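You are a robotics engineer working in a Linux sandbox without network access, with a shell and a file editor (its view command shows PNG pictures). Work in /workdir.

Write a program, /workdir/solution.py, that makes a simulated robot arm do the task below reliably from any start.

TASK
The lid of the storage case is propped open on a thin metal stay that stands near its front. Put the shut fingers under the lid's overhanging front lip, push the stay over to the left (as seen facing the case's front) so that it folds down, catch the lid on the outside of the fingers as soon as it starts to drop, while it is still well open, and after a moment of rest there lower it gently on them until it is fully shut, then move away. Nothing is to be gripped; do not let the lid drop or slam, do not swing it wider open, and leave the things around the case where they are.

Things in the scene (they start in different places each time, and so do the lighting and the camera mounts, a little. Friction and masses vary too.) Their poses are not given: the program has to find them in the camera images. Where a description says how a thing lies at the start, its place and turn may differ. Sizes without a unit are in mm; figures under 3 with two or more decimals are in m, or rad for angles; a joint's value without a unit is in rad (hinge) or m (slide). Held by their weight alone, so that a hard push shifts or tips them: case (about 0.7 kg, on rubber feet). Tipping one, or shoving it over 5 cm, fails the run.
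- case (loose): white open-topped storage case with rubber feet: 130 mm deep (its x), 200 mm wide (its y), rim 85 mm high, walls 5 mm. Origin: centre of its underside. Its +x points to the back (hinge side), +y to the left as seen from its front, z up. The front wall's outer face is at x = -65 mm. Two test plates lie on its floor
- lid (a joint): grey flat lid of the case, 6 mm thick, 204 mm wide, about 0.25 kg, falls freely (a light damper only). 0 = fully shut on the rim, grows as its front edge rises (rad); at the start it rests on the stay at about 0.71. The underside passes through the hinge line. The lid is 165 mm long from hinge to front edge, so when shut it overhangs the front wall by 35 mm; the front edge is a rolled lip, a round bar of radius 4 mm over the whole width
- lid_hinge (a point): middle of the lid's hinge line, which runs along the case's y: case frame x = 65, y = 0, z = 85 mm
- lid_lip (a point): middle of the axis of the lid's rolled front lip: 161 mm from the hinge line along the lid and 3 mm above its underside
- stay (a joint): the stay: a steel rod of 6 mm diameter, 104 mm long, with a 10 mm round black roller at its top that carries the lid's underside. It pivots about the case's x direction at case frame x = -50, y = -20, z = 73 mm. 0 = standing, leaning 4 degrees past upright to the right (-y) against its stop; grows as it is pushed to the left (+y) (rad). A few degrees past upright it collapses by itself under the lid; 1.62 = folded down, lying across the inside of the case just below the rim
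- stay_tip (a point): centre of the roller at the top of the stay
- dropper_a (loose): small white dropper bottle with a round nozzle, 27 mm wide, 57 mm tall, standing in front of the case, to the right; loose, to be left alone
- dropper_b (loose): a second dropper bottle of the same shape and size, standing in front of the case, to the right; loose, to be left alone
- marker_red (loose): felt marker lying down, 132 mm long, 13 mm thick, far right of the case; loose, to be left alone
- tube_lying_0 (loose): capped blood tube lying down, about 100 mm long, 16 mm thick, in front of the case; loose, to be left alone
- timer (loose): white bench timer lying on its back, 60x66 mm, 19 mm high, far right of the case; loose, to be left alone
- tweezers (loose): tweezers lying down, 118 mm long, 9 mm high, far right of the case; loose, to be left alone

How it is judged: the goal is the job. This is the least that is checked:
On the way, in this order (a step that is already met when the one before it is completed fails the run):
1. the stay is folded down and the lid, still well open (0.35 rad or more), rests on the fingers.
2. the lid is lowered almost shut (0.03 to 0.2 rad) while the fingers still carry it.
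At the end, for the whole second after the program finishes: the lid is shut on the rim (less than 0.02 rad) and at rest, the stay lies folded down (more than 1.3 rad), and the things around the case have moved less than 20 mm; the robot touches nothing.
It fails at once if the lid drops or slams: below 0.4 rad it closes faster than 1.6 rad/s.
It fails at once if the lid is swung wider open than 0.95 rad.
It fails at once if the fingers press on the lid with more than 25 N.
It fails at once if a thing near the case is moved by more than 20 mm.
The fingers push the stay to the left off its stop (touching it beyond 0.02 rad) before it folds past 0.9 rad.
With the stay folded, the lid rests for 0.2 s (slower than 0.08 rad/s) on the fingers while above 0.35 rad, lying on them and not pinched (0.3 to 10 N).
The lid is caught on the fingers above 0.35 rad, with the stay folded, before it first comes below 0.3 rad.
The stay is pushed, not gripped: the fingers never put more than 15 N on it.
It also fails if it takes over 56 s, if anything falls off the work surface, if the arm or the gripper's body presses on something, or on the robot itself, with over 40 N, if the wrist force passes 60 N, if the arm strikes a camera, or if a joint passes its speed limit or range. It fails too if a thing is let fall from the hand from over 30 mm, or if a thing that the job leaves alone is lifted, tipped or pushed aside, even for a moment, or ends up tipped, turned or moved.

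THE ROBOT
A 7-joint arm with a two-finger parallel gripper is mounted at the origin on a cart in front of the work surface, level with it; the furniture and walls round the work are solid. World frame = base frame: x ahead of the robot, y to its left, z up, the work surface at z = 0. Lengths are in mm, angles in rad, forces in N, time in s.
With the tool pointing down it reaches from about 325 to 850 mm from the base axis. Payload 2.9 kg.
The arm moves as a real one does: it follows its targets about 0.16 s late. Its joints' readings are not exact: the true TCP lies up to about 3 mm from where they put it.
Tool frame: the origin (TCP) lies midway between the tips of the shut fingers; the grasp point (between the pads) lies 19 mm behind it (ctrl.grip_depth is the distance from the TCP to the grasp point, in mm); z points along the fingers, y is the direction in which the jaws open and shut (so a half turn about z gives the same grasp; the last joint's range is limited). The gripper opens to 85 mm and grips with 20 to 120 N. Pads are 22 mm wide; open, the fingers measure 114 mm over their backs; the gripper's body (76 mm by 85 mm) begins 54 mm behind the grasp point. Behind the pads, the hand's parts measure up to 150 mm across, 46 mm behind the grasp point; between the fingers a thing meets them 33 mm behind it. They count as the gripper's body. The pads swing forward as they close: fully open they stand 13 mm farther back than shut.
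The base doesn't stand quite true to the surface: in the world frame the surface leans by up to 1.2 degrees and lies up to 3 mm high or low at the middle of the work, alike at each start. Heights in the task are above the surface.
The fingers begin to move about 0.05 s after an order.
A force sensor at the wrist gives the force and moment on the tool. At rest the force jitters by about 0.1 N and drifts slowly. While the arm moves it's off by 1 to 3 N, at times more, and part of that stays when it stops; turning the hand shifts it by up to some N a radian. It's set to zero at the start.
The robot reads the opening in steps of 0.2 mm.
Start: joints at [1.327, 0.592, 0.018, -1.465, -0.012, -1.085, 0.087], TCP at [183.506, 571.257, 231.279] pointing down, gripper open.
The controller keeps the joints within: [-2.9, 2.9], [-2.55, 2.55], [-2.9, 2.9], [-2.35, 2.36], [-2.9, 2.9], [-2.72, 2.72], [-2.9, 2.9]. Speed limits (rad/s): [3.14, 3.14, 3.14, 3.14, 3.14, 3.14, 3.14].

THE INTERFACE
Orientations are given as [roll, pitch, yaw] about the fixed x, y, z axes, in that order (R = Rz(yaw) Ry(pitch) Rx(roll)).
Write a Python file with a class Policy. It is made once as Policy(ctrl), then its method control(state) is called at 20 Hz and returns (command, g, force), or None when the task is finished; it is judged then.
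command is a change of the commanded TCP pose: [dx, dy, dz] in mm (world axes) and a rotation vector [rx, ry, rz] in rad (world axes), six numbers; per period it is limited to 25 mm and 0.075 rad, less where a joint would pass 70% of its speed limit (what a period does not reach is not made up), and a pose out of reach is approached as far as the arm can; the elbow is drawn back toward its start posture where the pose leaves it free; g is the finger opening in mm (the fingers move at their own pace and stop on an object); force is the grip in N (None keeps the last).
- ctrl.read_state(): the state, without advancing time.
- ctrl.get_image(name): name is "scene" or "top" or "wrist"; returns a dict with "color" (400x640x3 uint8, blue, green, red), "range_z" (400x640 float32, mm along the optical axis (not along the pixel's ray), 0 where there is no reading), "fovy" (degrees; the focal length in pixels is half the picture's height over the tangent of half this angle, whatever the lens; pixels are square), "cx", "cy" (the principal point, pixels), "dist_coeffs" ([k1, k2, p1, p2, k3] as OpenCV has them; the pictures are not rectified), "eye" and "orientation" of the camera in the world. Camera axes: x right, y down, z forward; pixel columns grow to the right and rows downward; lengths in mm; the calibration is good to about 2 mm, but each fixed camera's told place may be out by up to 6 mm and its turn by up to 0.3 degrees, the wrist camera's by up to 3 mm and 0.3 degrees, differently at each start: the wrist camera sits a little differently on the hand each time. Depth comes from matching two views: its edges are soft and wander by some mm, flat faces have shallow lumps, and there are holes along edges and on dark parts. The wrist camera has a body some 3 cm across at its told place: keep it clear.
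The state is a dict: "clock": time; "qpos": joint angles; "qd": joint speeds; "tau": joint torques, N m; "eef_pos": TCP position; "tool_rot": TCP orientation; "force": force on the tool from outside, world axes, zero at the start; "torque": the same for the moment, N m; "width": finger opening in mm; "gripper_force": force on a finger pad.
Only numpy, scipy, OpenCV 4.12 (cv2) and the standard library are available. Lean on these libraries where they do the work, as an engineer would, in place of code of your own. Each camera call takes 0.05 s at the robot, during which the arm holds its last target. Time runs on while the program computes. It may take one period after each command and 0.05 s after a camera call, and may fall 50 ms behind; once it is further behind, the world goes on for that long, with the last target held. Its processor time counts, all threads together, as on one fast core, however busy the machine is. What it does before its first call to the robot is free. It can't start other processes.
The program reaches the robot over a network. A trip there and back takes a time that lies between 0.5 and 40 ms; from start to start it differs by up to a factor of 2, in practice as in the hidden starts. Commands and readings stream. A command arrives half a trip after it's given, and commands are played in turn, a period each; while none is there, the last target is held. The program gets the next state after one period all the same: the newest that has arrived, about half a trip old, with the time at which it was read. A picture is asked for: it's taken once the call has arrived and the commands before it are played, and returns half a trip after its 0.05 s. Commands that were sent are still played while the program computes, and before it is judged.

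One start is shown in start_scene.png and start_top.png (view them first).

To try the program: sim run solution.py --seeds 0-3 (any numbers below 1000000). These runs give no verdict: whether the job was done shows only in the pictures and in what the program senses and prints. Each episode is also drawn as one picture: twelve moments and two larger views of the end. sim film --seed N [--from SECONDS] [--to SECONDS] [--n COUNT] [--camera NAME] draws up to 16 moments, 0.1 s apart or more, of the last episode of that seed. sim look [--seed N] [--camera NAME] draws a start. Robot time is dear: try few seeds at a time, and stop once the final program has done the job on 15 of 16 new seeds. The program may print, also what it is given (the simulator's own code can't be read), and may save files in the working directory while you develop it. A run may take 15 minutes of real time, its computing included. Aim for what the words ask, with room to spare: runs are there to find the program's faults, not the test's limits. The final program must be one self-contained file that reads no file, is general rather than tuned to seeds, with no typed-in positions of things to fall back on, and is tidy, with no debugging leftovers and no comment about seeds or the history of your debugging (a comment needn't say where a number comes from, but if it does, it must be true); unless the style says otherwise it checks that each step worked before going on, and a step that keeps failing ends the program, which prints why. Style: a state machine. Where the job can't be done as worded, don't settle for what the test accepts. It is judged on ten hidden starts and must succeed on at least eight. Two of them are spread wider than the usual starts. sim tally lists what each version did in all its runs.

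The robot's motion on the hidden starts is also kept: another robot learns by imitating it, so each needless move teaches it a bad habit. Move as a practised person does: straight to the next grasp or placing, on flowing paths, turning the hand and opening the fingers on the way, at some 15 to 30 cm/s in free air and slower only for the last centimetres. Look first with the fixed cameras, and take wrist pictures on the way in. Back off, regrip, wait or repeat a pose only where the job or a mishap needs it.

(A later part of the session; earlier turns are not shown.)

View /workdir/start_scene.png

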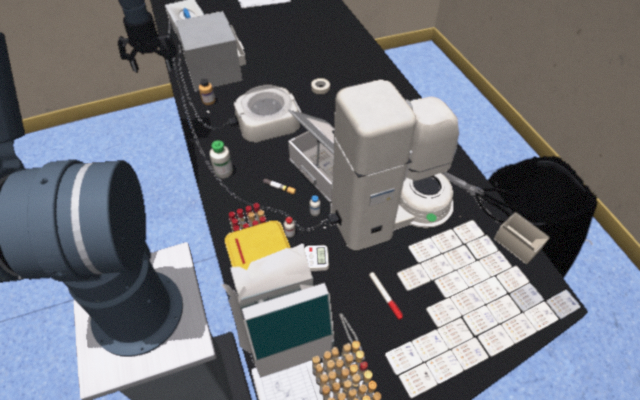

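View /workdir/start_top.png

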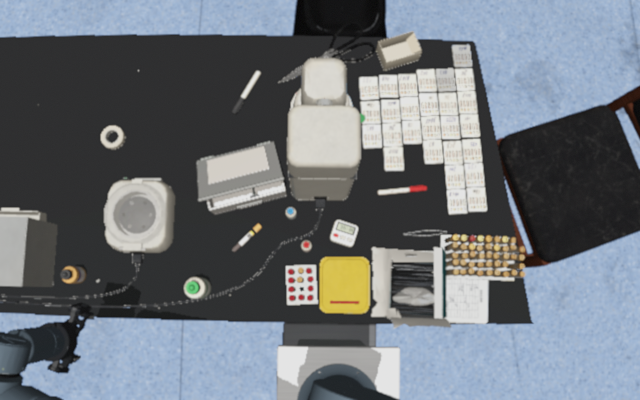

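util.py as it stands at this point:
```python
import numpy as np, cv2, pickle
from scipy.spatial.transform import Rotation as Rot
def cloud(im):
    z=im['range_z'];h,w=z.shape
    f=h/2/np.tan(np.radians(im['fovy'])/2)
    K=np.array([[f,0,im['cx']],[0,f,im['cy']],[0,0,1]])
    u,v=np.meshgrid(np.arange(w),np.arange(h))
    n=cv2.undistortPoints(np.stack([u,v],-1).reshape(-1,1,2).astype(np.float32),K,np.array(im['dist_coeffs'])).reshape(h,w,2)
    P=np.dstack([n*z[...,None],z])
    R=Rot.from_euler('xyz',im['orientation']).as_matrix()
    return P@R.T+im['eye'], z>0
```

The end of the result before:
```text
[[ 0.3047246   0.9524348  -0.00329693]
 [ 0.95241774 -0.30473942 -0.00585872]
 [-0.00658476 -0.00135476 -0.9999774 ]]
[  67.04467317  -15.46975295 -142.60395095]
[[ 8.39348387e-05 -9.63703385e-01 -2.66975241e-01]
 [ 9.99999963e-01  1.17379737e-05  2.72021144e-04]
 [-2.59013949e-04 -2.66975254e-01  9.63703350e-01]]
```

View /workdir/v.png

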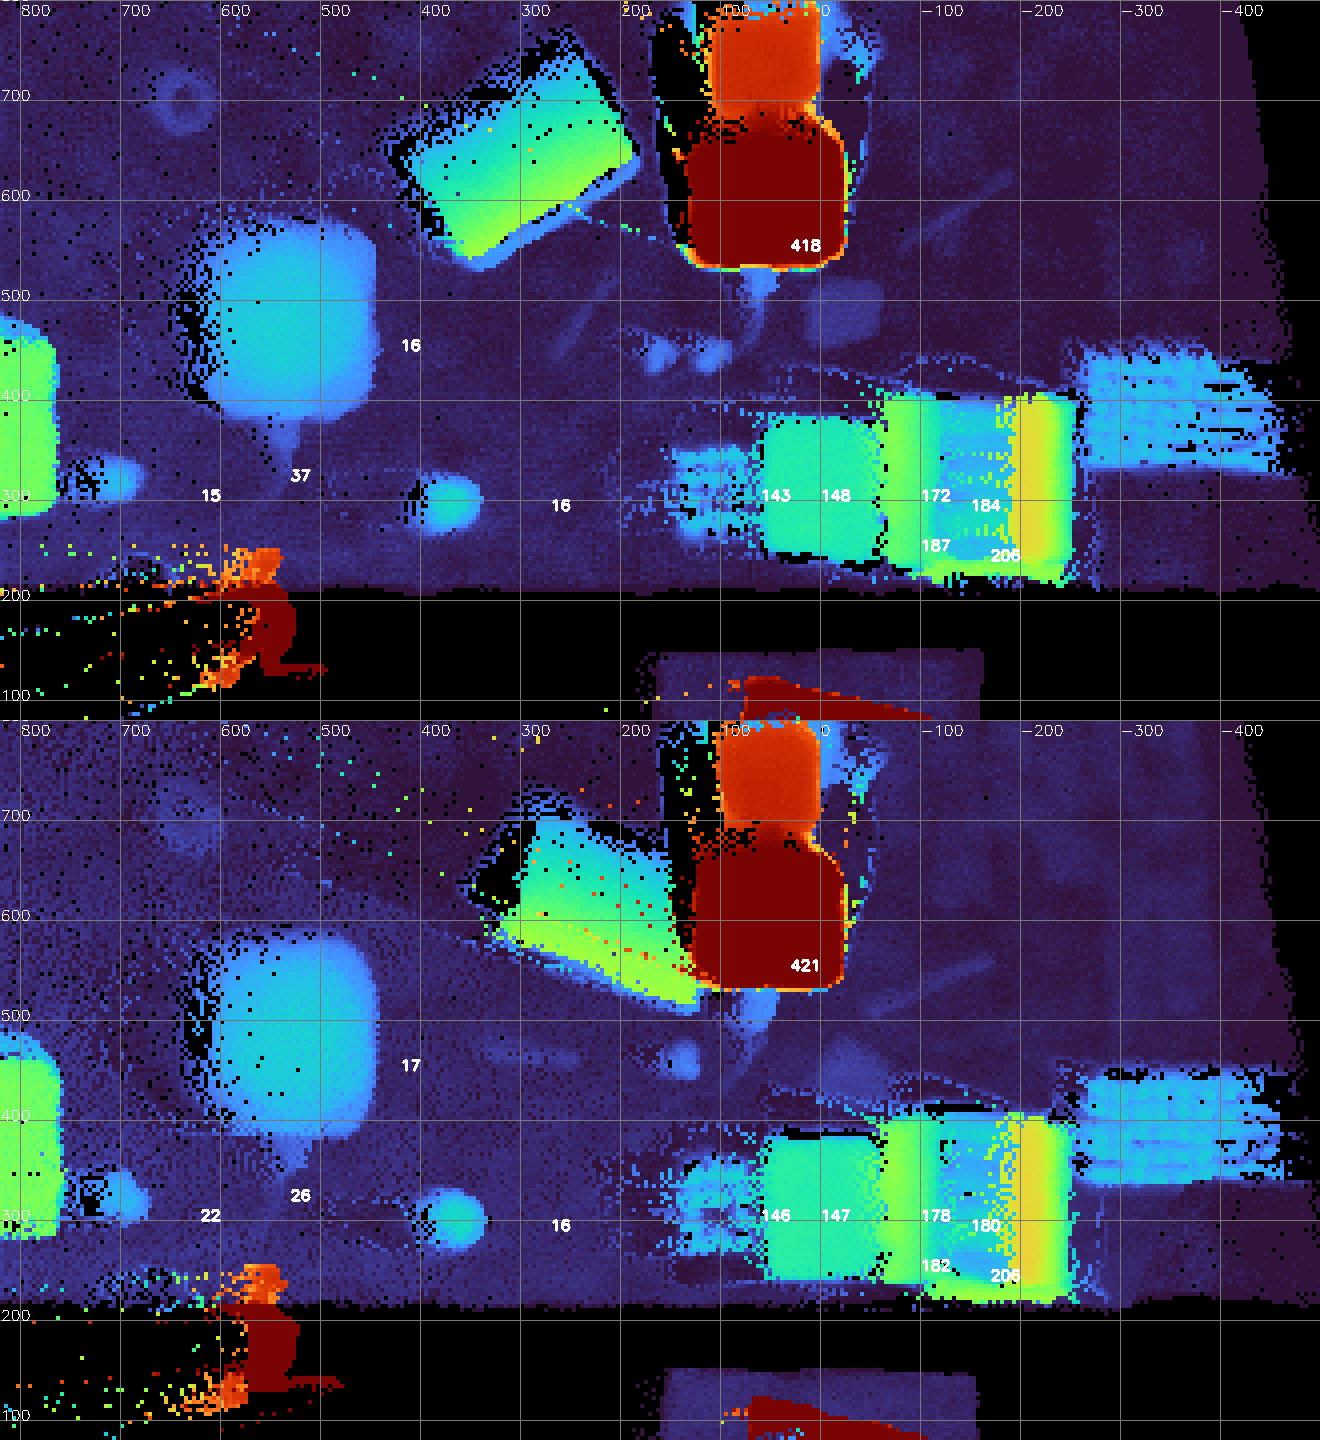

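```bash
cd /workdir; cat > top.py <<'E'
from util import *
import time
def fit_plane(P):
    c=P.mean(0); n=np.linalg.eigh(np.cov((P-c).T))[1][:,0]
    return c,n*np.sign(n[2])
def find(im,dbg=None):
    P,ok=cloud(im)
    rad=np.hypot(P[...,0],P[...,1])
    work=ok&(rad>325)&(rad<950)&(P[...,0]>250)
    Q=P[work&(abs(P[...,2])<30)][::5]
    c,n=fit_plane(Q)
    for tol in (12,8,5,5): c,n=fit_plane(Q[abs((Q-c)@n)<tol])
    h=(P-c)@n
    band=work&(h>95)&(h<215)
    w=cv2.GaussianBlur(ok.astype(np.float32),(0,0),1.5)
    S=cv2.GaussianBlur((P*ok[...,None]).astype(np.float32),(0,0),1.5)/np.maximum(w,1e-3)[...,None]
    N=np.cross(np.gradient(S,axis=0),np.gradient(S,axis=1)); N/=np.linalg.norm(N,axis=2,keepdims=True)+1e-9
    tilt=np.arccos(np.clip(N@n,-1,1))
    m=(band&(abs(tilt-.71)<.22)).astype(np.uint8)
    m=cv2.morphologyEx(cv2.morphologyEx(m,cv2.MORPH_CLOSE,np.ones((3,3))),cv2.MORPH_OPEN,np.ones((5,5)))
    k,lab,stats,_=cv2.connectedComponentsWithStats(m)
    print('areas',sorted(stats[1:,4])[::-1][:4],'table',n,c)
    i=1+np.argmax(stats[1:,4]); L=P[(lab==i)&ok]
    lc,ln=fit_plane(L)
    for tol in (6,5): lc,ln=fit_plane(L[abs((L-lc)@ln)<tol])
    on=(ok&(abs((P-lc)@ln)<7)&(h>90)&(h<215)).astype(np.uint8)
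    on=cv2.morphologyEx(on,cv2.MORPH_OPEN,np.ones((2,2)))
    k,lab2=cv2.connectedComponents(on,connectivity=4)
    j=np.bincount(lab2[(lab==i)&(on>0)]).argmax(); L=P[lab2==j]
    x=ln-n*(ln@n);x/=np.linalg.norm(x);y=np.cross(n,x)
    th=np.arccos(ln@n)
    u=-x*np.cos(th)+n*np.sin(th)
    uv=np.c_[(L-lc)@u,(L-lc)@y]
    print('tilt',th,'yaw',np.degrees(np.arctan2(x[1],x[0])),'ext',np.percentile(uv,[1,99],axis=0).T.round(1).tolist(),cv2.minAreaRect(uv.astype(np.float32)))
    t=(85+6/np.cos(th)-(lc-c)@n)/np.sin(th)
    o=lc+u*t+y*(np.percentile(uv[:,1],99)-100)-x*65; o-=n*((o-c)@n)
    print('origin',o,'t',t)
    if dbg is not None:
        v=im['color'].copy(); v[lab2==j,2]=255; v[m>0,1]=200; dbg.append(v)
    return o,np.c_[x,y,n]
if __name__=='__main__':
    dbg=[]
    for i in range(4):
        t=time.time();find(pickle.load(open(f'cap_{i}.pkl','rb'))['top'],dbg);print(time.time()-t)
    cv2.imwrite('v.png',np.vstack([np.hstack(dbg[:2]),np.hstack(dbg[2:])]))
E
python3 top.py
```

View /workdir/v.png

```text
areas [np.int32(2193), np.int32(217), np.int32(99), np.int32(74)] table [ 0.00853789 -0.00846376  0.99992773] [559.34787072 145.62064765   3.32510872]
tilt 0.7054892613593576 yaw 32.24167875678629 ext [[-70.1, 66.0], [-96.1, 92.1]] ((526.8135375976562, 7.550132751464844), (1206.69970703125, 197.32400512695312), 1.056288719177246)
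origin [637.99639163 289.79170804   3.87388604] t -85.56583897649618
0.15670323371887207
areas [np.int32(2260), np.int32(253), np.int32(83), np.int32(75)] table [ 0.00978261 -0.00439712  0.99994248] [560.3095954  150.45283799   5.14258138]
tilt 0.6934876062637411 yaw -1.0237568801785513 ext [[-73.2, 1070.0], [-166.1, 88.6]] ((493.98675537109375, -40.60417175292969), (190.9799346923828, 1169.452392578125), 85.0109634399414)
origin [638.22157059 224.76008916   4.70711171] t -87.59543773481253
0.13681626319885254
areas [np.int32(1847), np.int32(185), np.int32(96), np.int32(50)] table [ 1.01735881e-02 -3.32805699e-04  9.99948192e-01] [566.51718076 144.28743905   5.66592877]
tilt 0.6726835993741687 yaw 5.7812276298125305 ext [[-72.8, 75.7], [-78.6, 73.9]] ((485.02447509765625, -23.0753173828125), (163.93951416015625, 1134.394287109375), 87.10322570800781)
origin [606.7185344  189.72629171   5.27203866] t -91.83663731901729
0.12897324562072754
areas [np.int32(1866), np.int32(164), np.int32(157), np.int32(82)] table [ 0.00521189 -0.0066969   0.99996399] [563.11925819 154.69327695   1.55119446]
tilt 0.6970361275929794 yaw -17.74505265772899 ext [[-78.8, 68.3], [-116.8, 70.4]] ((448.39208984375, -157.31390380859375), (188.71522521972656, 1163.4398193359375), 71.78650665283203)
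origin [607.26366792 193.45356466   1.58069325] t -90.4760737565689
0.12742042541503906
```

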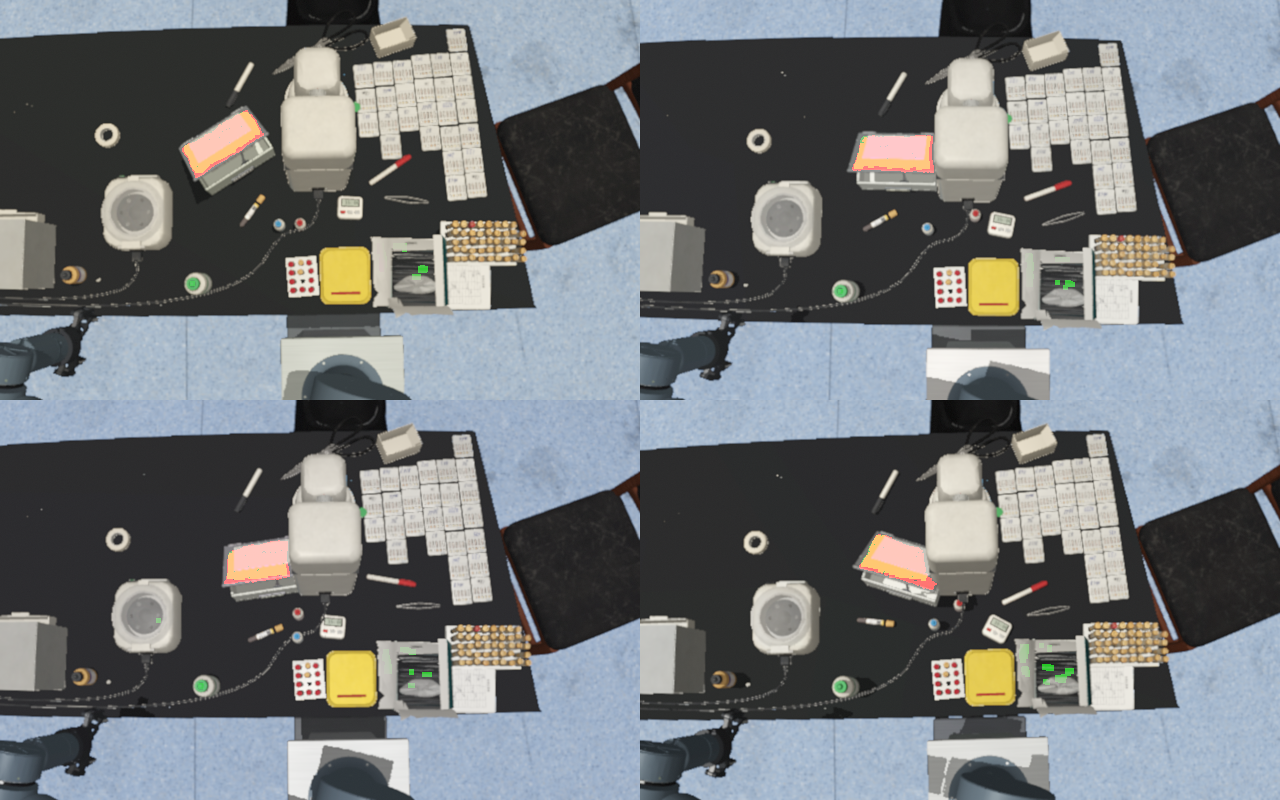

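```bash
cd /workdir; sed -i 's/on=cv2.morphologyEx(on,cv2.MORPH_OPEN,np.ones((2,2)))/on=on\&cv2.dilate((lab==i).astype(np.uint8),np.ones((17,17)))/' top.py
cat util.py > ex.py; sed -n '2,/return o,np.c_/p' top.py >> ex.py; cat >> ex.py <<'E'
import os
class Policy:
    def __init__(s,ctrl):
        s.c=ctrl; s.top=ctrl.get_image('top'); s.o,s.R=find(s.top); s.g=None; s.log=[]; s.ims=[]
    def pose(s,p,tilt):
        z=np.array([np.cos(tilt),0,-np.sin(tilt)]);x=np.array([np.sin(tilt),0,np.cos(tilt)])
        return s.o+s.R@np.array(p),Rot.from_matrix(s.R@np.c_[x,np.cross(z,x),z])
    def move(s,p,r,T,snap=()):
        p0,r0=s.p,s.r; rv=(r*r0.inv()).as_rotvec(); n=int(T*20)
        for i in range(1,n+1):
            t=i/n; a=t**3*(10-15*t+6*t*t)
            pn=p0+a*(p-p0); rn=Rot.from_rotvec(a*rv)*r0
            c=np.r_[pn-s.p,(rn*s.r.inv()).as_rotvec()]; s.p,s.r=pn,rn
            if i in snap: s.ims.append((s.st,s.c.get_image('wrist')))
            yield c
    def run(s):
        yield from s.move(*s.pose([-150,-40,235],.6),3,(35,40,45,50,55))
        yield from s.move(s.p,s.r,.7,(13,))
        yield from s.move(*s.pose([-100,-45,200],.6),1)
        yield from s.move(s.p,s.r,.7,(13,))
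        yield from s.move(*s.pose([-130,-10,140],.6),1.2)
        yield from s.move(s.p,s.r,.7,(13,))
        yield from s.move(*s.pose([-150,0,200],.35),1.2)
        yield from s.move(s.p,s.r,.7,(13,))
        p,r=s.pose([-180,40,260],.8)
        yield from s.move(p,r*Rot.from_rotvec([0.2,0,.6]),1.5)
        yield from s.move(s.p,s.r,.7,(13,))
    def control(s,st):
        s.st=st
        if s.g is None:
            s.p=st['eef_pos'].copy(); s.r=Rot.from_euler('xyz',st['tool_rot']); s.g=s.run()
        s.log.append((st,s.p.copy(),s.r.as_rotvec()))
        c=next(s.g,None)
        if c is None:
            i=0
            while os.path.exists(f'/workdir/ex_{i}.pkl'): i+=1
            pickle.dump(dict(log=s.log,ims=s.ims,o=s.o,R=s.R,top=s.top),open(f'/workdir/ex_{i}.pkl','wb'))
            return None
        return c,0,None
E
sim run ex.py --seeds 0; sim run ex.py --seeds 3
```

```text
seed 0: ran (13.63 s, 0.07 s of it while the program computed)
  peaks (forces smoothed over 0.04 s; joint_speed as a share of its limit): {'wrist_N': 2.08, 'joint_speed': 0.33}
  printed:
    areas [np.int32(2242), np.int32(184), np.int32(104), np.int32(75)] table [ 0.01051815 -0.00424088  0.99993569] [557.09351716 151.31615015   4.94446072]
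    tilt 0.6881280396302268 yaw -0.410940839991074 ext [[-81.3, 66.4], [-89.8, 94.3]] ((-5.153205871582031, 2.7827987670898438), (193.0618896484375, 164.94676208496094), 87.94036102294922)
    origin [638.04235176 230.38880331   4.42833272] t -88.76052045905786
seed 0 drawn, picture: /workdir/pics/film_5_0.png
1 run
seed 3: ran (13.67 s, 0.09 s of it while the program computed)
  peaks (forces smoothed over 0.04 s; joint_speed as a share of its limit): {'wrist_N': 2.94, 'joint_speed': 0.65}
  printed:
    areas [np.int32(1912), np.int32(234), np.int32(103), np.int32(81)] table [ 1.10690550e-02 -4.25656095e-04  9.99938646e-01] [566.40789132 147.3648065    5.51392305]
    tilt 0.6943435898427317 yaw 7.1355860682013725 ext [[-81.3, 67.1], [-75.2, 78.6]] ((-8.536918640136719, -1.391693115234375), (158.48037719726562, 166.16375732421875), 2.6026532649993896)
    origin [602.04889997 194.28869601   5.13936122] t -87.42955484943097
seed 3 drawn, picture: /workdir/pics/film_6_3.png
1 run
```

View /workdir/pics/film_5_0.png

```bash
cd /workdir; python3 -c "
from util import *
np.set_printoptions(precision=3,suppress=True,linewidth=200)
d=pickle.load(open('ex_0.pkl','rb'))
rows=[]
for st,im in d['ims']:
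    z=im['range_z']
    zc=cv2.applyColorMap(np.clip((z-100)/500*255,0,255).astype(np.uint8),cv2.COLORMAP_TURBO); zc[z==0]=0
    rows.append(np.hstack([im['color'],zc]))
    R=Rot.from_euler('xyz',st['tool_rot']).as_matrix();print(st['clock'],R.T@(im['eye']-st['eef_pos']))
cv2.imwrite('v.png',np.vstack(rows[1:5]));cv2.imwrite('v2.png',np.vstack(rows[5:9]))
for f in ('ex_0.pkl','ex_1.pkl'):
  d=pickle.load(open(f,'rb'))
  for st,p,r in d['log'][::7]:
    print('%.2f'%st['clock'],st['qpos'],st['eef_pos']-p,(Rot.from_euler('xyz',st['tool_rot'])*Rot.from_rotvec(r).inv()).as_rotvec(),st['force'],st['width'])
"
```

View /workdir/v.png

View /workdir/v2.png

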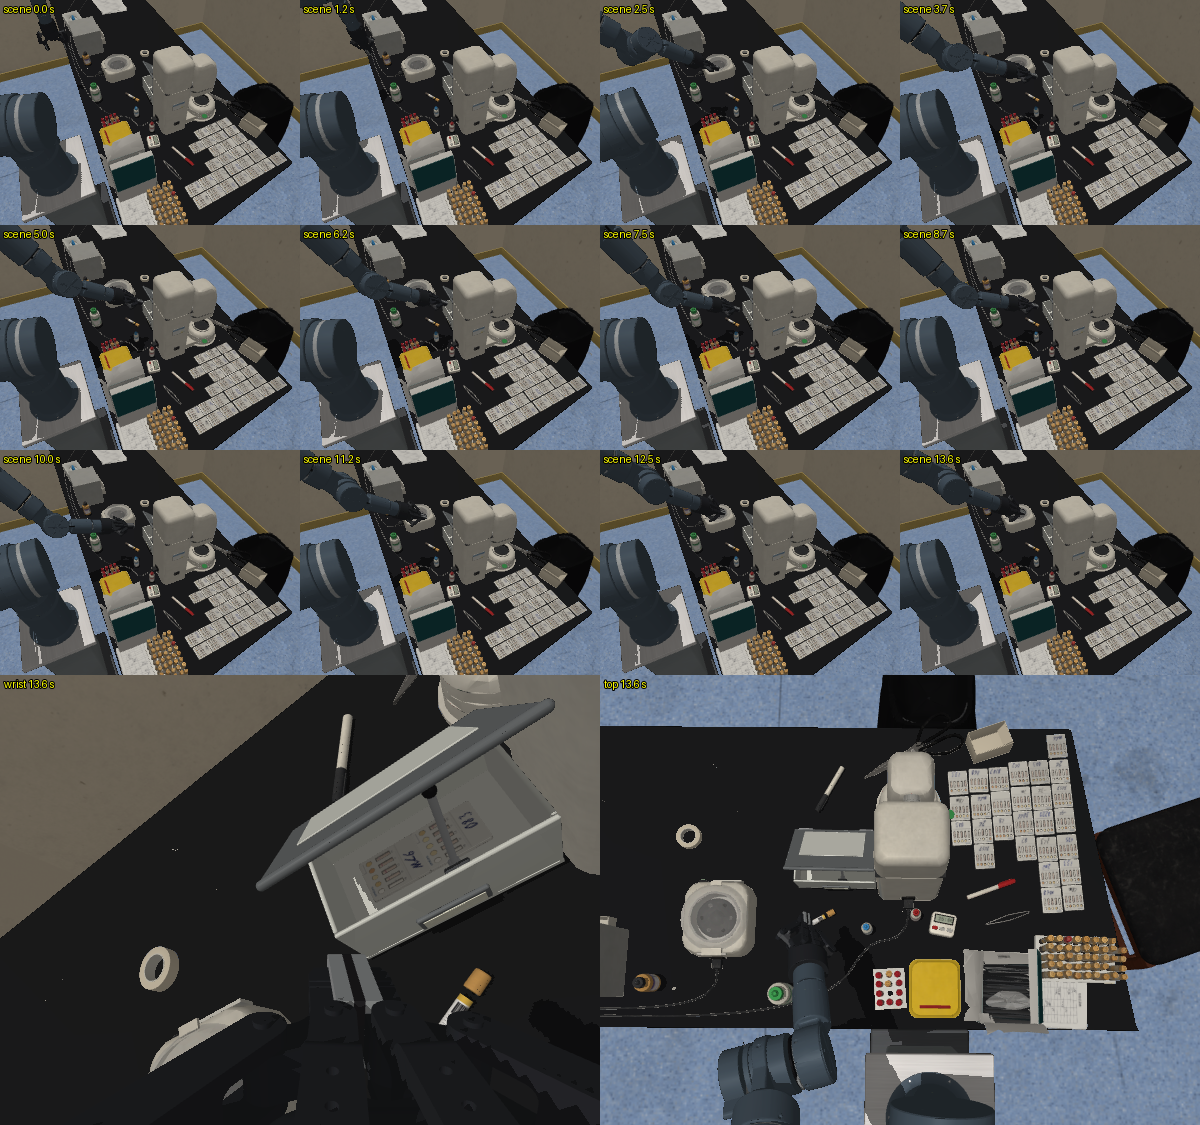

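```text
1.8333 [  65.433   -8.494 -141.844]
2.1667 [  66.417  -10.442 -141.9  ]
2.4917 [  67.451  -10.839 -141.291]
2.8167 [  67.586  -12.625 -141.411]
3.1417 [  67.06   -13.78  -141.573]
4.1167 [  67.137  -15.552 -142.564]
5.9 [  67.331  -15.454 -142.726]
7.8833 [  66.989  -15.503 -142.549]
9.8583 [  67.037  -15.465 -142.548]
12.1333 [  67.102  -15.576 -142.529]
0.13 [ 1.327  0.592  0.02  -1.471 -0.01  -1.085  0.087] [0. 0. 0.] [0. 0. 0.] [-0.225 -0.108  0.027] 85.36
0.48 [ 1.327  0.59   0.02  -1.471 -0.01  -1.085  0.087] [-3.939  5.123  0.723] [-0.007  0.011  0.015] [-0.435  0.07  -0.508] 47.74
0.83 [ 1.345  0.563 -0.028 -1.531 -0.014 -1.015  0.12 ] [-11.537  19.447   1.705] [-0.021  0.035  0.048] [-0.801  0.134  0.129] 0.0
1.18 [ 1.408  0.502 -0.155 -1.688 -0.041 -0.838  0.225] [-22.935  34.211   2.471] [-0.042  0.064  0.091] [0.142 0.028 0.059] 0.0
1.53 [ 1.55   0.469 -0.394 -1.9   -0.115 -0.558  0.445] [-30.056  43.886   3.84 ] [-0.052  0.083  0.118] [-0.55   0.667 -1.132] 0.0
1.97 [ 1.752  0.635 -0.782 -2.121 -0.096 -0.132  0.71 ] [-17.528  28.271   3.9  ] [-0.027  0.051  0.077] [ 1.889 -2.617 -0.332] 0.0
2.39 [ 1.733  0.815 -0.89  -2.217  0.08   0.138  0.76 ] [-23.98   38.668   2.352] [-0.037  0.059  0.102] [-0.703  0.377 -0.105] 0.0
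2.82 [ 1.622  0.92  -0.891 -2.257  0.269  0.328  0.754] [-12.922  28.338   7.75 ] [-0.014  0.031  0.066] [ 0.434 -0.458  0.61 ] 0.0
3.32 [ 1.525  0.97  -0.852 -2.263  0.405  0.423  0.713] [-0.592  6.864  2.788] [-0.004  0.001  0.01 ] [ 0.549 -1.194  0.11 ] 0.0
3.67 [ 1.507  0.97  -0.839 -2.263  0.449  0.432  0.673] [ 0.58  -0.952  0.229] [-0.01  -0.004 -0.004] [ 0.171 -0.437  0.225] 0.0
4.02 [ 1.501  0.95  -0.83  -2.254  0.481  0.432  0.632] [2.585 2.816 3.154] [-0.   -0.01 -0.  ] [-0.043 -0.131  0.444] 0.0
4.45 [ 1.497  0.938 -0.822 -2.248  0.506  0.426  0.598] [1.196 3.066 3.709] [ 0.    -0.008 -0.001] [ 0.127 -0.37   0.167] 0.0
4.80 [ 1.445  0.932 -0.787 -2.237  0.513  0.44   0.568] [-13.743   2.475  10.526] [-0.     0.    -0.008] [-0.201 -0.407  0.268] 0.0
5.15 [ 1.316  0.932 -0.71  -2.207  0.495  0.503  0.535] [-7.573  1.733 10.259] [ 0.012 -0.004 -0.014] [-0.5   -0.759 -0.253] 0.0
5.50 [ 1.269  0.937 -0.676 -2.194  0.489  0.527  0.5  ] [1.793 3.25  2.202] [-0.002 -0.004  0.001] [-0.034 -0.647  0.413] 0.0
5.85 [ 1.261  0.932 -0.664 -2.191  0.512  0.528  0.47 ] [ 1.712  2.05  -0.135] [-0.007 -0.004 -0.001] [ 0.297 -0.441  0.283] 0.0
6.28 [ 1.254  0.916 -0.655 -2.189  0.529  0.528  0.445] [3.227 1.465 4.271] [-0.    -0.006 -0.002] [ 0.038 -0.367  0.215] 0.0
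6.63 [ 1.257  0.923 -0.634 -2.189  0.569  0.543  0.435] [11.538 -7.717 20.547] [ 0.011 -0.011 -0.01 ] [ 0.37  -1.044  0.956] 0.0
6.98 [ 1.304  1.005 -0.593 -2.183  0.645  0.576  0.449] [ 8.838 -4.425 14.092] [-0.002 -0.006 -0.001] [ 0.229 -0.226  0.486] 0.0
7.33 [ 1.331  1.047 -0.574 -2.175  0.689  0.59   0.462] [2.793 2.384 3.223] [-0.001 -0.006 -0.001] [ 0.186 -0.475  0.083] 0.0
7.68 [ 1.334  1.05  -0.574 -2.175  0.691  0.59   0.468] [2.151 3.04  2.39 ] [ 0.002 -0.007 -0.002] [ 0.207 -0.443  0.479] 0.0
8.11 [ 1.336  1.053 -0.574 -2.175  0.691  0.59   0.473] [1.563 3.364 1.287] [ 0.003 -0.006 -0.003] [ 0.482 -0.437  0.433] 0.0
8.46 [ 1.35   1.061 -0.582 -2.175  0.693  0.599  0.477] [ 6.037  4.703 -7.196] [0.001 0.033 0.005] [0.39  0.022 0.395] 0.0
8.81 [ 1.44   1.113 -0.615 -2.187  0.801  0.665  0.486] [  8.376   4.205 -13.719] [0.004 0.059 0.003] [ 0.352 -0.341  0.03 ] 0.0
9.16 [ 1.543  1.197 -0.666 -2.193  0.903  0.711  0.521] [ 4.15   4.831 -4.209] [0.001 0.017 0.003] [ 0.223 -0.338  0.626] 0.0
9.51 [ 1.576  1.237 -0.697 -2.195  0.916  0.713  0.564] [3.399 3.666 5.516] [ 0.006 -0.016 -0.001] [ 0.081 -0.359  0.209] 0.0
9.86 [ 1.582  1.248 -0.706 -2.196  0.905  0.699  0.581] [2.536 2.84  3.241] [ 0.003 -0.009 -0.002] [-0.043 -0.545  0.48 ] 0.0
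10.28 [ 1.583  1.249 -0.707 -2.196  0.902  0.694  0.584] [3.198 1.198 0.039] [-0.021 -0.021  0.003] [ 0.217 -0.405  0.638] 0.0
10.63 [ 1.583  1.154 -0.723 -2.197  0.868  0.618  0.603] [  6.274  -5.806 -10.655] [-0.116 -0.078  0.026] [ 0.85  -1.219  0.198] 0.0
10.98 [ 1.575  0.894 -0.765 -2.181  0.805  0.406  0.651] [  3.165 -10.682 -13.505] [-0.143 -0.091  0.031] [ 0.427 -0.707  0.413] 0.0
11.33 [ 1.537  0.679 -0.786 -2.141  0.757  0.211  0.719] [-1.057 -6.623 -6.497] [-0.067 -0.038  0.01 ] [-0.21  -0.829  0.401] 0.0
11.68 [ 1.514  0.625 -0.786 -2.12   0.723  0.157  0.768] [ 1.288 -0.555  1.771] [-0.008 -0.005 -0.007] [ 0.371 -0.889  0.553] 0.0
12.03 [ 1.513  0.625 -0.786 -2.12   0.697  0.157  0.799] [2.677 1.232 3.06 ] [-0.001 -0.004 -0.008] [ 0.26  -0.997  0.04 ] 0.0
0.16 [ 1.327  0.592  0.02  -1.471 -0.01  -1.085  0.087] [0. 0. 0.] [-0. -0.  0.] [-0.262  0.139 -0.034] 85.36
0.51 [ 1.327  0.59   0.02  -1.471 -0.01  -1.085  0.087] [-3.557  5.883  0.856] [-0.007  0.01   0.014] [-0.691 -0.134 -0.254] 47.74
0.86 [ 1.344  0.557 -0.028 -1.54  -0.01  -1.011  0.113] [-10.388  21.881   1.619] [-0.023  0.033  0.043] [-0.008  1.094 -0.382] 0.0
1.21 [ 1.408  0.481 -0.155 -1.719 -0.03  -0.821  0.198] [-20.837  38.785   2.355] [-0.045  0.061  0.08 ] [-0.113  0.157 -0.423] 0.0
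1.56 [ 1.553  0.423 -0.396 -1.963 -0.103 -0.521  0.389] [-26.737  49.624   3.544] [-0.057  0.078  0.104] [-0.388 -0.895 -0.603] 0.0
1.98 [ 1.764  0.548 -0.789 -2.23  -0.078 -0.051  0.592] [-16.835  33.51    3.646] [-0.028  0.052  0.072] [ 1.326 -2.169 -0.314] 0.0
2.41 [ 1.669  0.635 -0.826 -2.344  0.254  0.248  0.389] [-18.817  38.246   4.804] [-0.042  0.049  0.089] [-0.481  1.079  2.098] 0.0
2.83 [ 1.314  0.424 -0.551 -2.352  0.761  0.391 -0.216] [-18.694  44.678   7.886] [-0.033  0.06   0.085] [-0.132  0.528  0.122] 0.0
3.34 [ 1.232  0.441 -0.529 -2.354  0.761  0.461 -0.17 ] [-4.688 34.881 15.852] [-0.035  0.046  0.03 ] [-0.265 -0.637 -0.542] 0.0
3.69 [ 1.224  0.447 -0.529 -2.354  0.749  0.472 -0.149] [-1.221 33.498 17.516] [-0.03   0.041  0.022] [-0.282 -0.096 -0.23 ] 0.0
4.04 [ 1.224  0.448 -0.529 -2.354  0.748  0.472 -0.147] [-1.199 33.531 17.412] [-0.029  0.041  0.022] [-0.148 -0.218 -0.185] 0.0
4.47 [ 1.224  0.448 -0.529 -2.354  0.748  0.472 -0.147] [-2.529 33.456 18.307] [-0.03   0.041  0.022] [-0.184 -0.01  -0.063] 0.0
4.83 [ 1.167  0.469 -0.495 -2.354  0.688  0.495 -0.1  ] [-14.514  32.679  29.632] [-0.03   0.039  0.019] [-0.53   0.396 -0.167] 0.0
5.17 [ 1.049  0.557 -0.432 -2.354  0.534  0.561  0.033] [-11.458  30.033  22.594] [-0.039  0.046  0.018] [ 0.155 -0.517 -0.405] 0.0
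5.53 [ 1.006  0.575 -0.406 -2.348  0.498  0.583  0.056] [-2.382 31.681 17.862] [-0.033  0.044  0.018] [ 0.196 -0.097 -0.18 ] 0.0
5.88 [ 1.006  0.575 -0.406 -2.345  0.496  0.583  0.059] [-0.843 33.572 18.877] [-0.03   0.042  0.02 ] [ 0.011 -0.08  -0.227] 0.0
6.31 [ 1.006  0.577 -0.406 -2.344  0.495  0.583  0.061] [ 0.496 32.603 20.135] [-0.03   0.043  0.019] [-0.074 -0.067 -0.017] 0.0
6.66 [ 1.055  0.636 -0.427 -2.344  0.48   0.618  0.141] [12.109 31.961 34.693] [-0.022  0.037  0.02 ] [0.142 0.388 0.088] 0.0
7.01 [ 1.155  0.766 -0.445 -2.343  0.497  0.671  0.258] [13.827 40.489 32.283] [-0.032  0.044  0.028] [ 0.559 -0.159 -0.357] 0.0
7.36 [ 1.214  0.845 -0.457 -2.35   0.517  0.702  0.336] [ 5.403 42.1   20.835] [-0.037  0.047  0.018] [-0.238 -0.097 -0.509] 0.0
7.71 [ 1.222  0.848 -0.463 -2.354  0.517  0.704  0.347] [ 4.334 40.659 21.773] [-0.035  0.046  0.014] [-0.004 -0.183 -0.035] 0.0
8.14 [ 1.222  0.849 -0.463 -2.354  0.517  0.704  0.347] [ 4.197 40.505 21.619] [-0.036  0.046  0.014] [-0.008 -0.181  0.002] 0.0
8.49 [ 1.24   0.856 -0.472 -2.354  0.534  0.714  0.352] [ 8.345 39.713 13.287] [-0.04   0.082  0.01 ] [ 0.158 -0.474 -0.506] 0.0
8.84 [ 1.371  0.923 -0.536 -2.354  0.628  0.768  0.4  ] [13.841 45.865  7.269] [-0.05   0.114  0.001] [-0.473  0.039 -0.33 ] 0.0
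9.19 [ 1.5    1.012 -0.596 -2.354  0.73   0.821  0.457] [12.036 52.989 17.483] [-0.051  0.073 -0.005] [-0.135 -0.186  0.055] 0.0
9.54 [ 1.526  1.034 -0.613 -2.354  0.747  0.83   0.479] [11.388 53.4   24.456] [-0.044  0.05  -0.009] [-0.077 -0.303 -0.164] 0.0
9.89 [ 1.527  1.035 -0.614 -2.354  0.747  0.83   0.481] [11.341 53.496 24.666] [-0.043  0.049 -0.009] [-0.046 -0.263 -0.086] 0.0
10.32 [ 1.528  1.035 -0.615 -2.354  0.747  0.83   0.481] [12.593 52.289 22.941] [-0.063  0.031 -0.002] [-0.336 -0.241 -0.357] 0.0
10.68 [ 1.539  0.934 -0.65  -2.351  0.718  0.712  0.489] [14.669 37.663 11.471] [-0.156 -0.032  0.023] [-0.534 -0.797 -0.878] 0.0
11.03 [ 1.556  0.675 -0.741 -2.281  0.663  0.4    0.523] [15.555 35.768  8.04 ] [-0.165 -0.051  0.047] [-0.396 -0.254  0.15 ] 0.0
11.38 [ 1.532  0.47  -0.782 -2.202  0.632  0.137  0.579] [ 8.406 44.005 14.113] [-0.088  0.007  0.05 ] [0.279 0.087 0.212] 0.0
11.72 [ 1.5    0.415 -0.782 -2.169  0.615  0.061  0.606] [10.399 48.251 23.221] [-0.033  0.046  0.035] [ 0.23  -0.431  0.145] 0.0
12.07 [ 1.497  0.415 -0.776 -2.165  0.604  0.059  0.617] [10.919 52.205 23.378] [-0.031  0.048  0.038] [-0.042 -0.431 -0.335] 0.0
```

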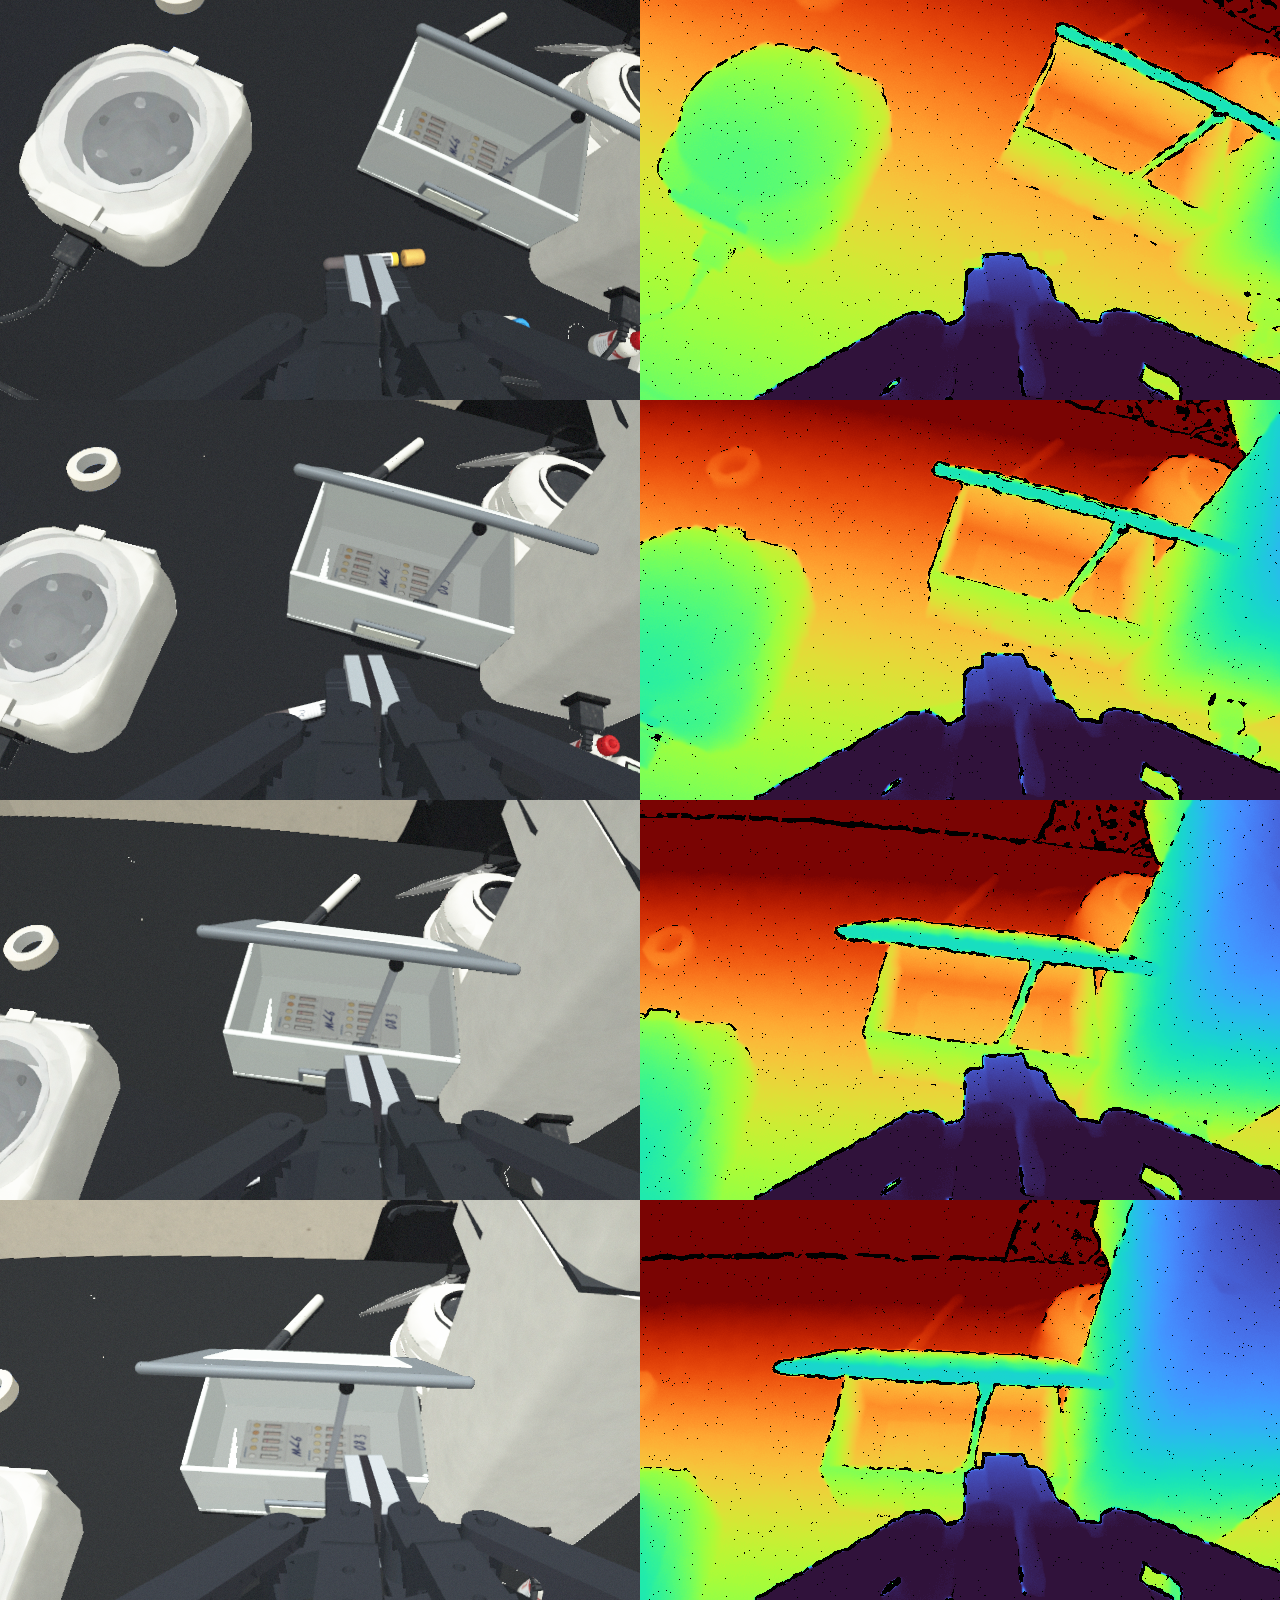

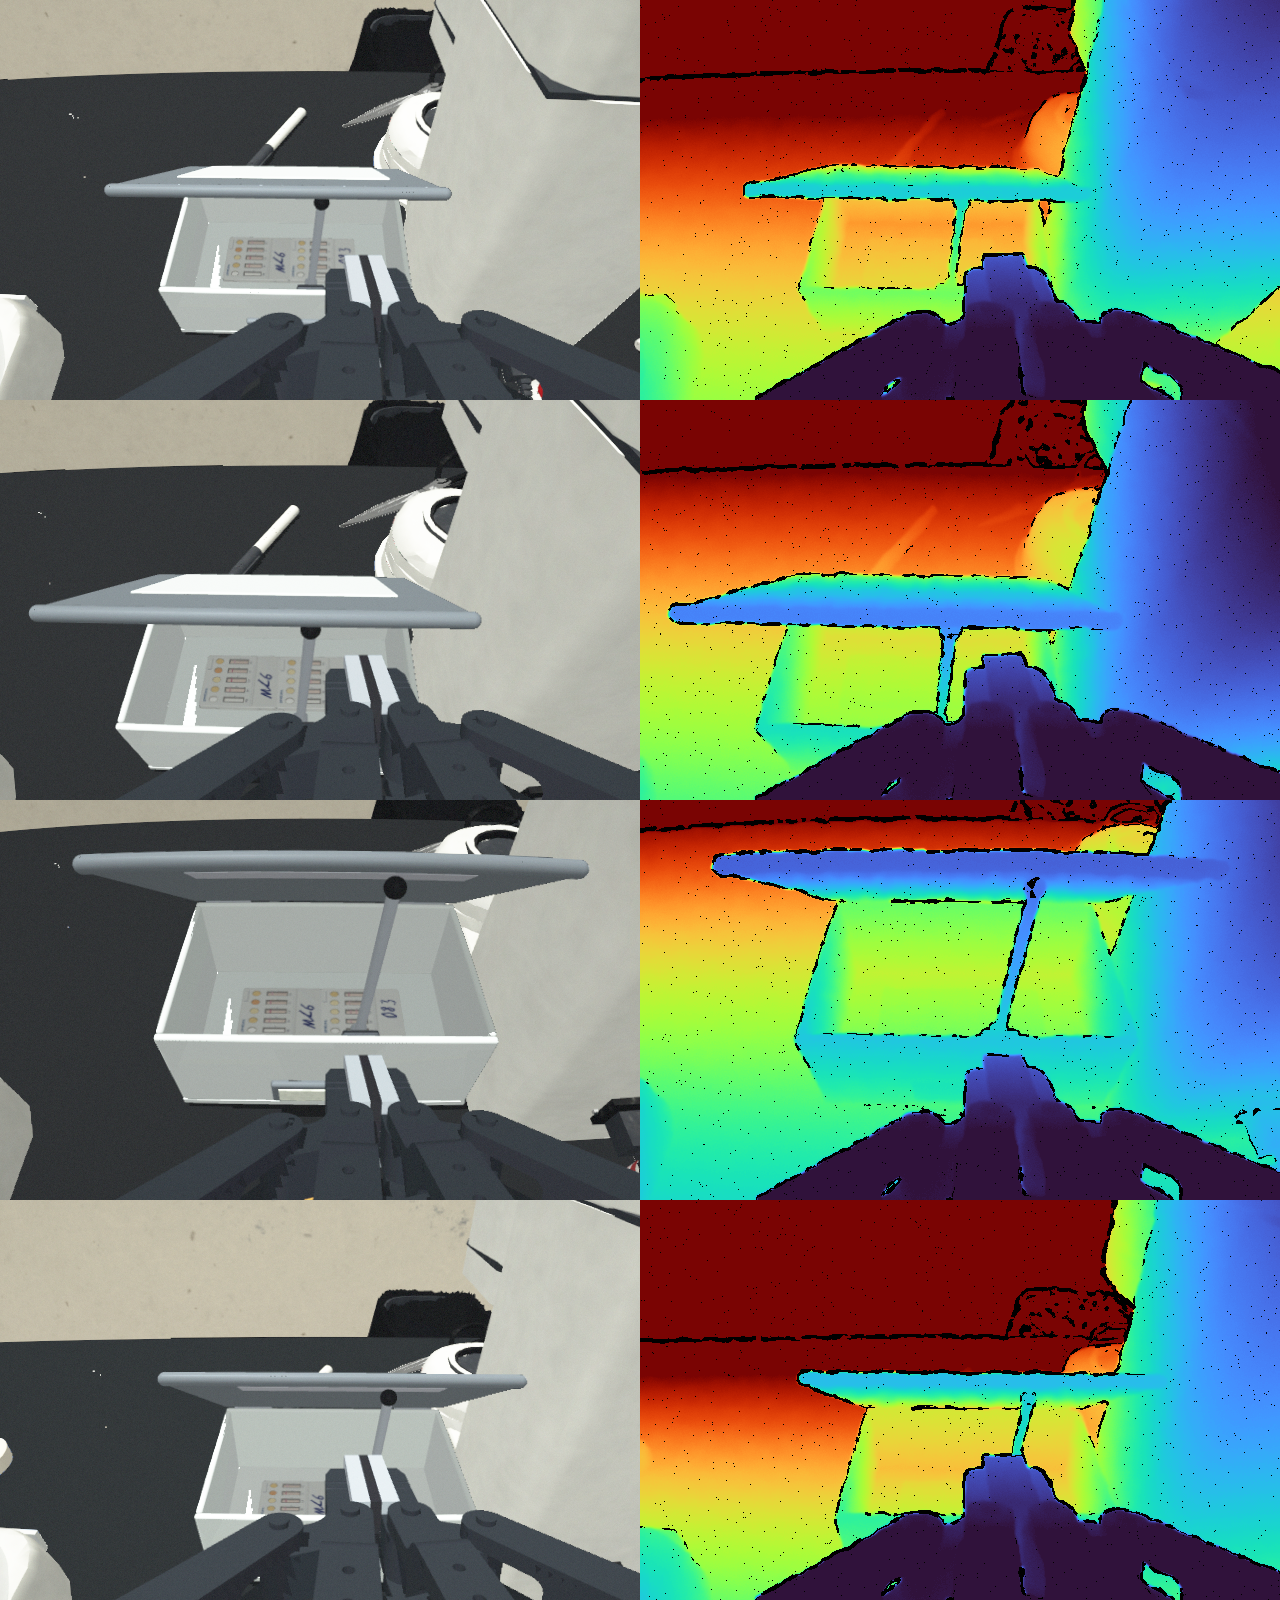

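```bash
cd /workdir; cat > kin.py <<'E'
from util import *
from scipy.optimize import least_squares
np.set_printoptions(precision=3,suppress=True,linewidth=200)
S=[l[0] for f in ('ex_0.pkl','ex_1.pkl') for l in pickle.load(open(f,'rb'))['log'][::3]]
Q=np.array([s['qpos'] for s in S]);P=np.array([s['eef_pos'] for s in S]);R=Rot.from_euler('xyz',[s['tool_rot'] for s in S])
import itertools
def fk(Q,sg,t,yaw0):
    r=Rot.identity(len(Q));p=np.zeros((len(Q),3));cols=[]
    for i,a in enumerate('zyzyzyz'):
        cols.append(r.as_matrix())
        r=r*Rot.from_euler(a,sg[i]*Q[:,i])
    cols.append(r.as_matrix())
    return r,cols
best=[]
for sg in itertools.product((1,-1),repeat=7):
    r,cols=fk(Q,sg,0,0); d=r.inv()*R; best.append(((d*d.mean().inv()).magnitude().max(),sg,d.mean().as_rotvec()))
best.sort(key=lambda b:b[0]);print(best[:3])
r,cols=fk(Q,best[0][1],0,0)
# offsets: z1, (y2,z2->elbow) ...
idx=[(0,2),(1,0),(1,1),(3,0),(3,1),(3,2),(5,0),(5,1),(5,2),(7,0),(7,1),(7,2),(2,0),(4,0),(6,0)]
A=np.stack([cols[i][:,:,k].ravel() for i,k in idx],1)
x=np.linalg.lstsq(A,P.ravel(),rcond=None)[0];print(list(zip(idx,x.round(2))),abs(A@x-P.ravel()).max())
E
python3 kin.py
```

View /workdir/pics/film_6_3.png

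```text
[(np.float64(1.790989735572126e-15), (1, 1, 1, -1, 1, -1, 1), array([-0.   ,  0.   , -3.142])), (np.float64(0.8015155754724643), (-1, -1, 1, 1, 1, 1, 1), array([-0.243,  0.002,  0.224])), (np.float64(0.9051953755111195), (-1, 1, -1, -1, 1, -1, 1), array([0.097, 0.63 , 1.094]))]
[((0, 2), np.float64(371.25)), ((1, 0), np.float64(-0.0)), ((1, 1), np.float64(126.59)), ((3, 0), np.float64(0.0)), ((3, 1), np.float64(-99.33)), ((3, 2), np.float64(475.52)), ((5, 0), np.float64(-0.0)), ((5, 1), np.float64(-74.02)), ((5, 2), np.float64(373.65)), ((7, 0), np.float64(-0.0)), ((7, 1), np.float64(-0.0)), ((7, 2), np.float64(359.09)), ((2, 0), np.float64(0.0)), ((4, 0), np.float64(0.0)), ((6, 0), np.float64(0.0))] 9.094947017729282e-13
```

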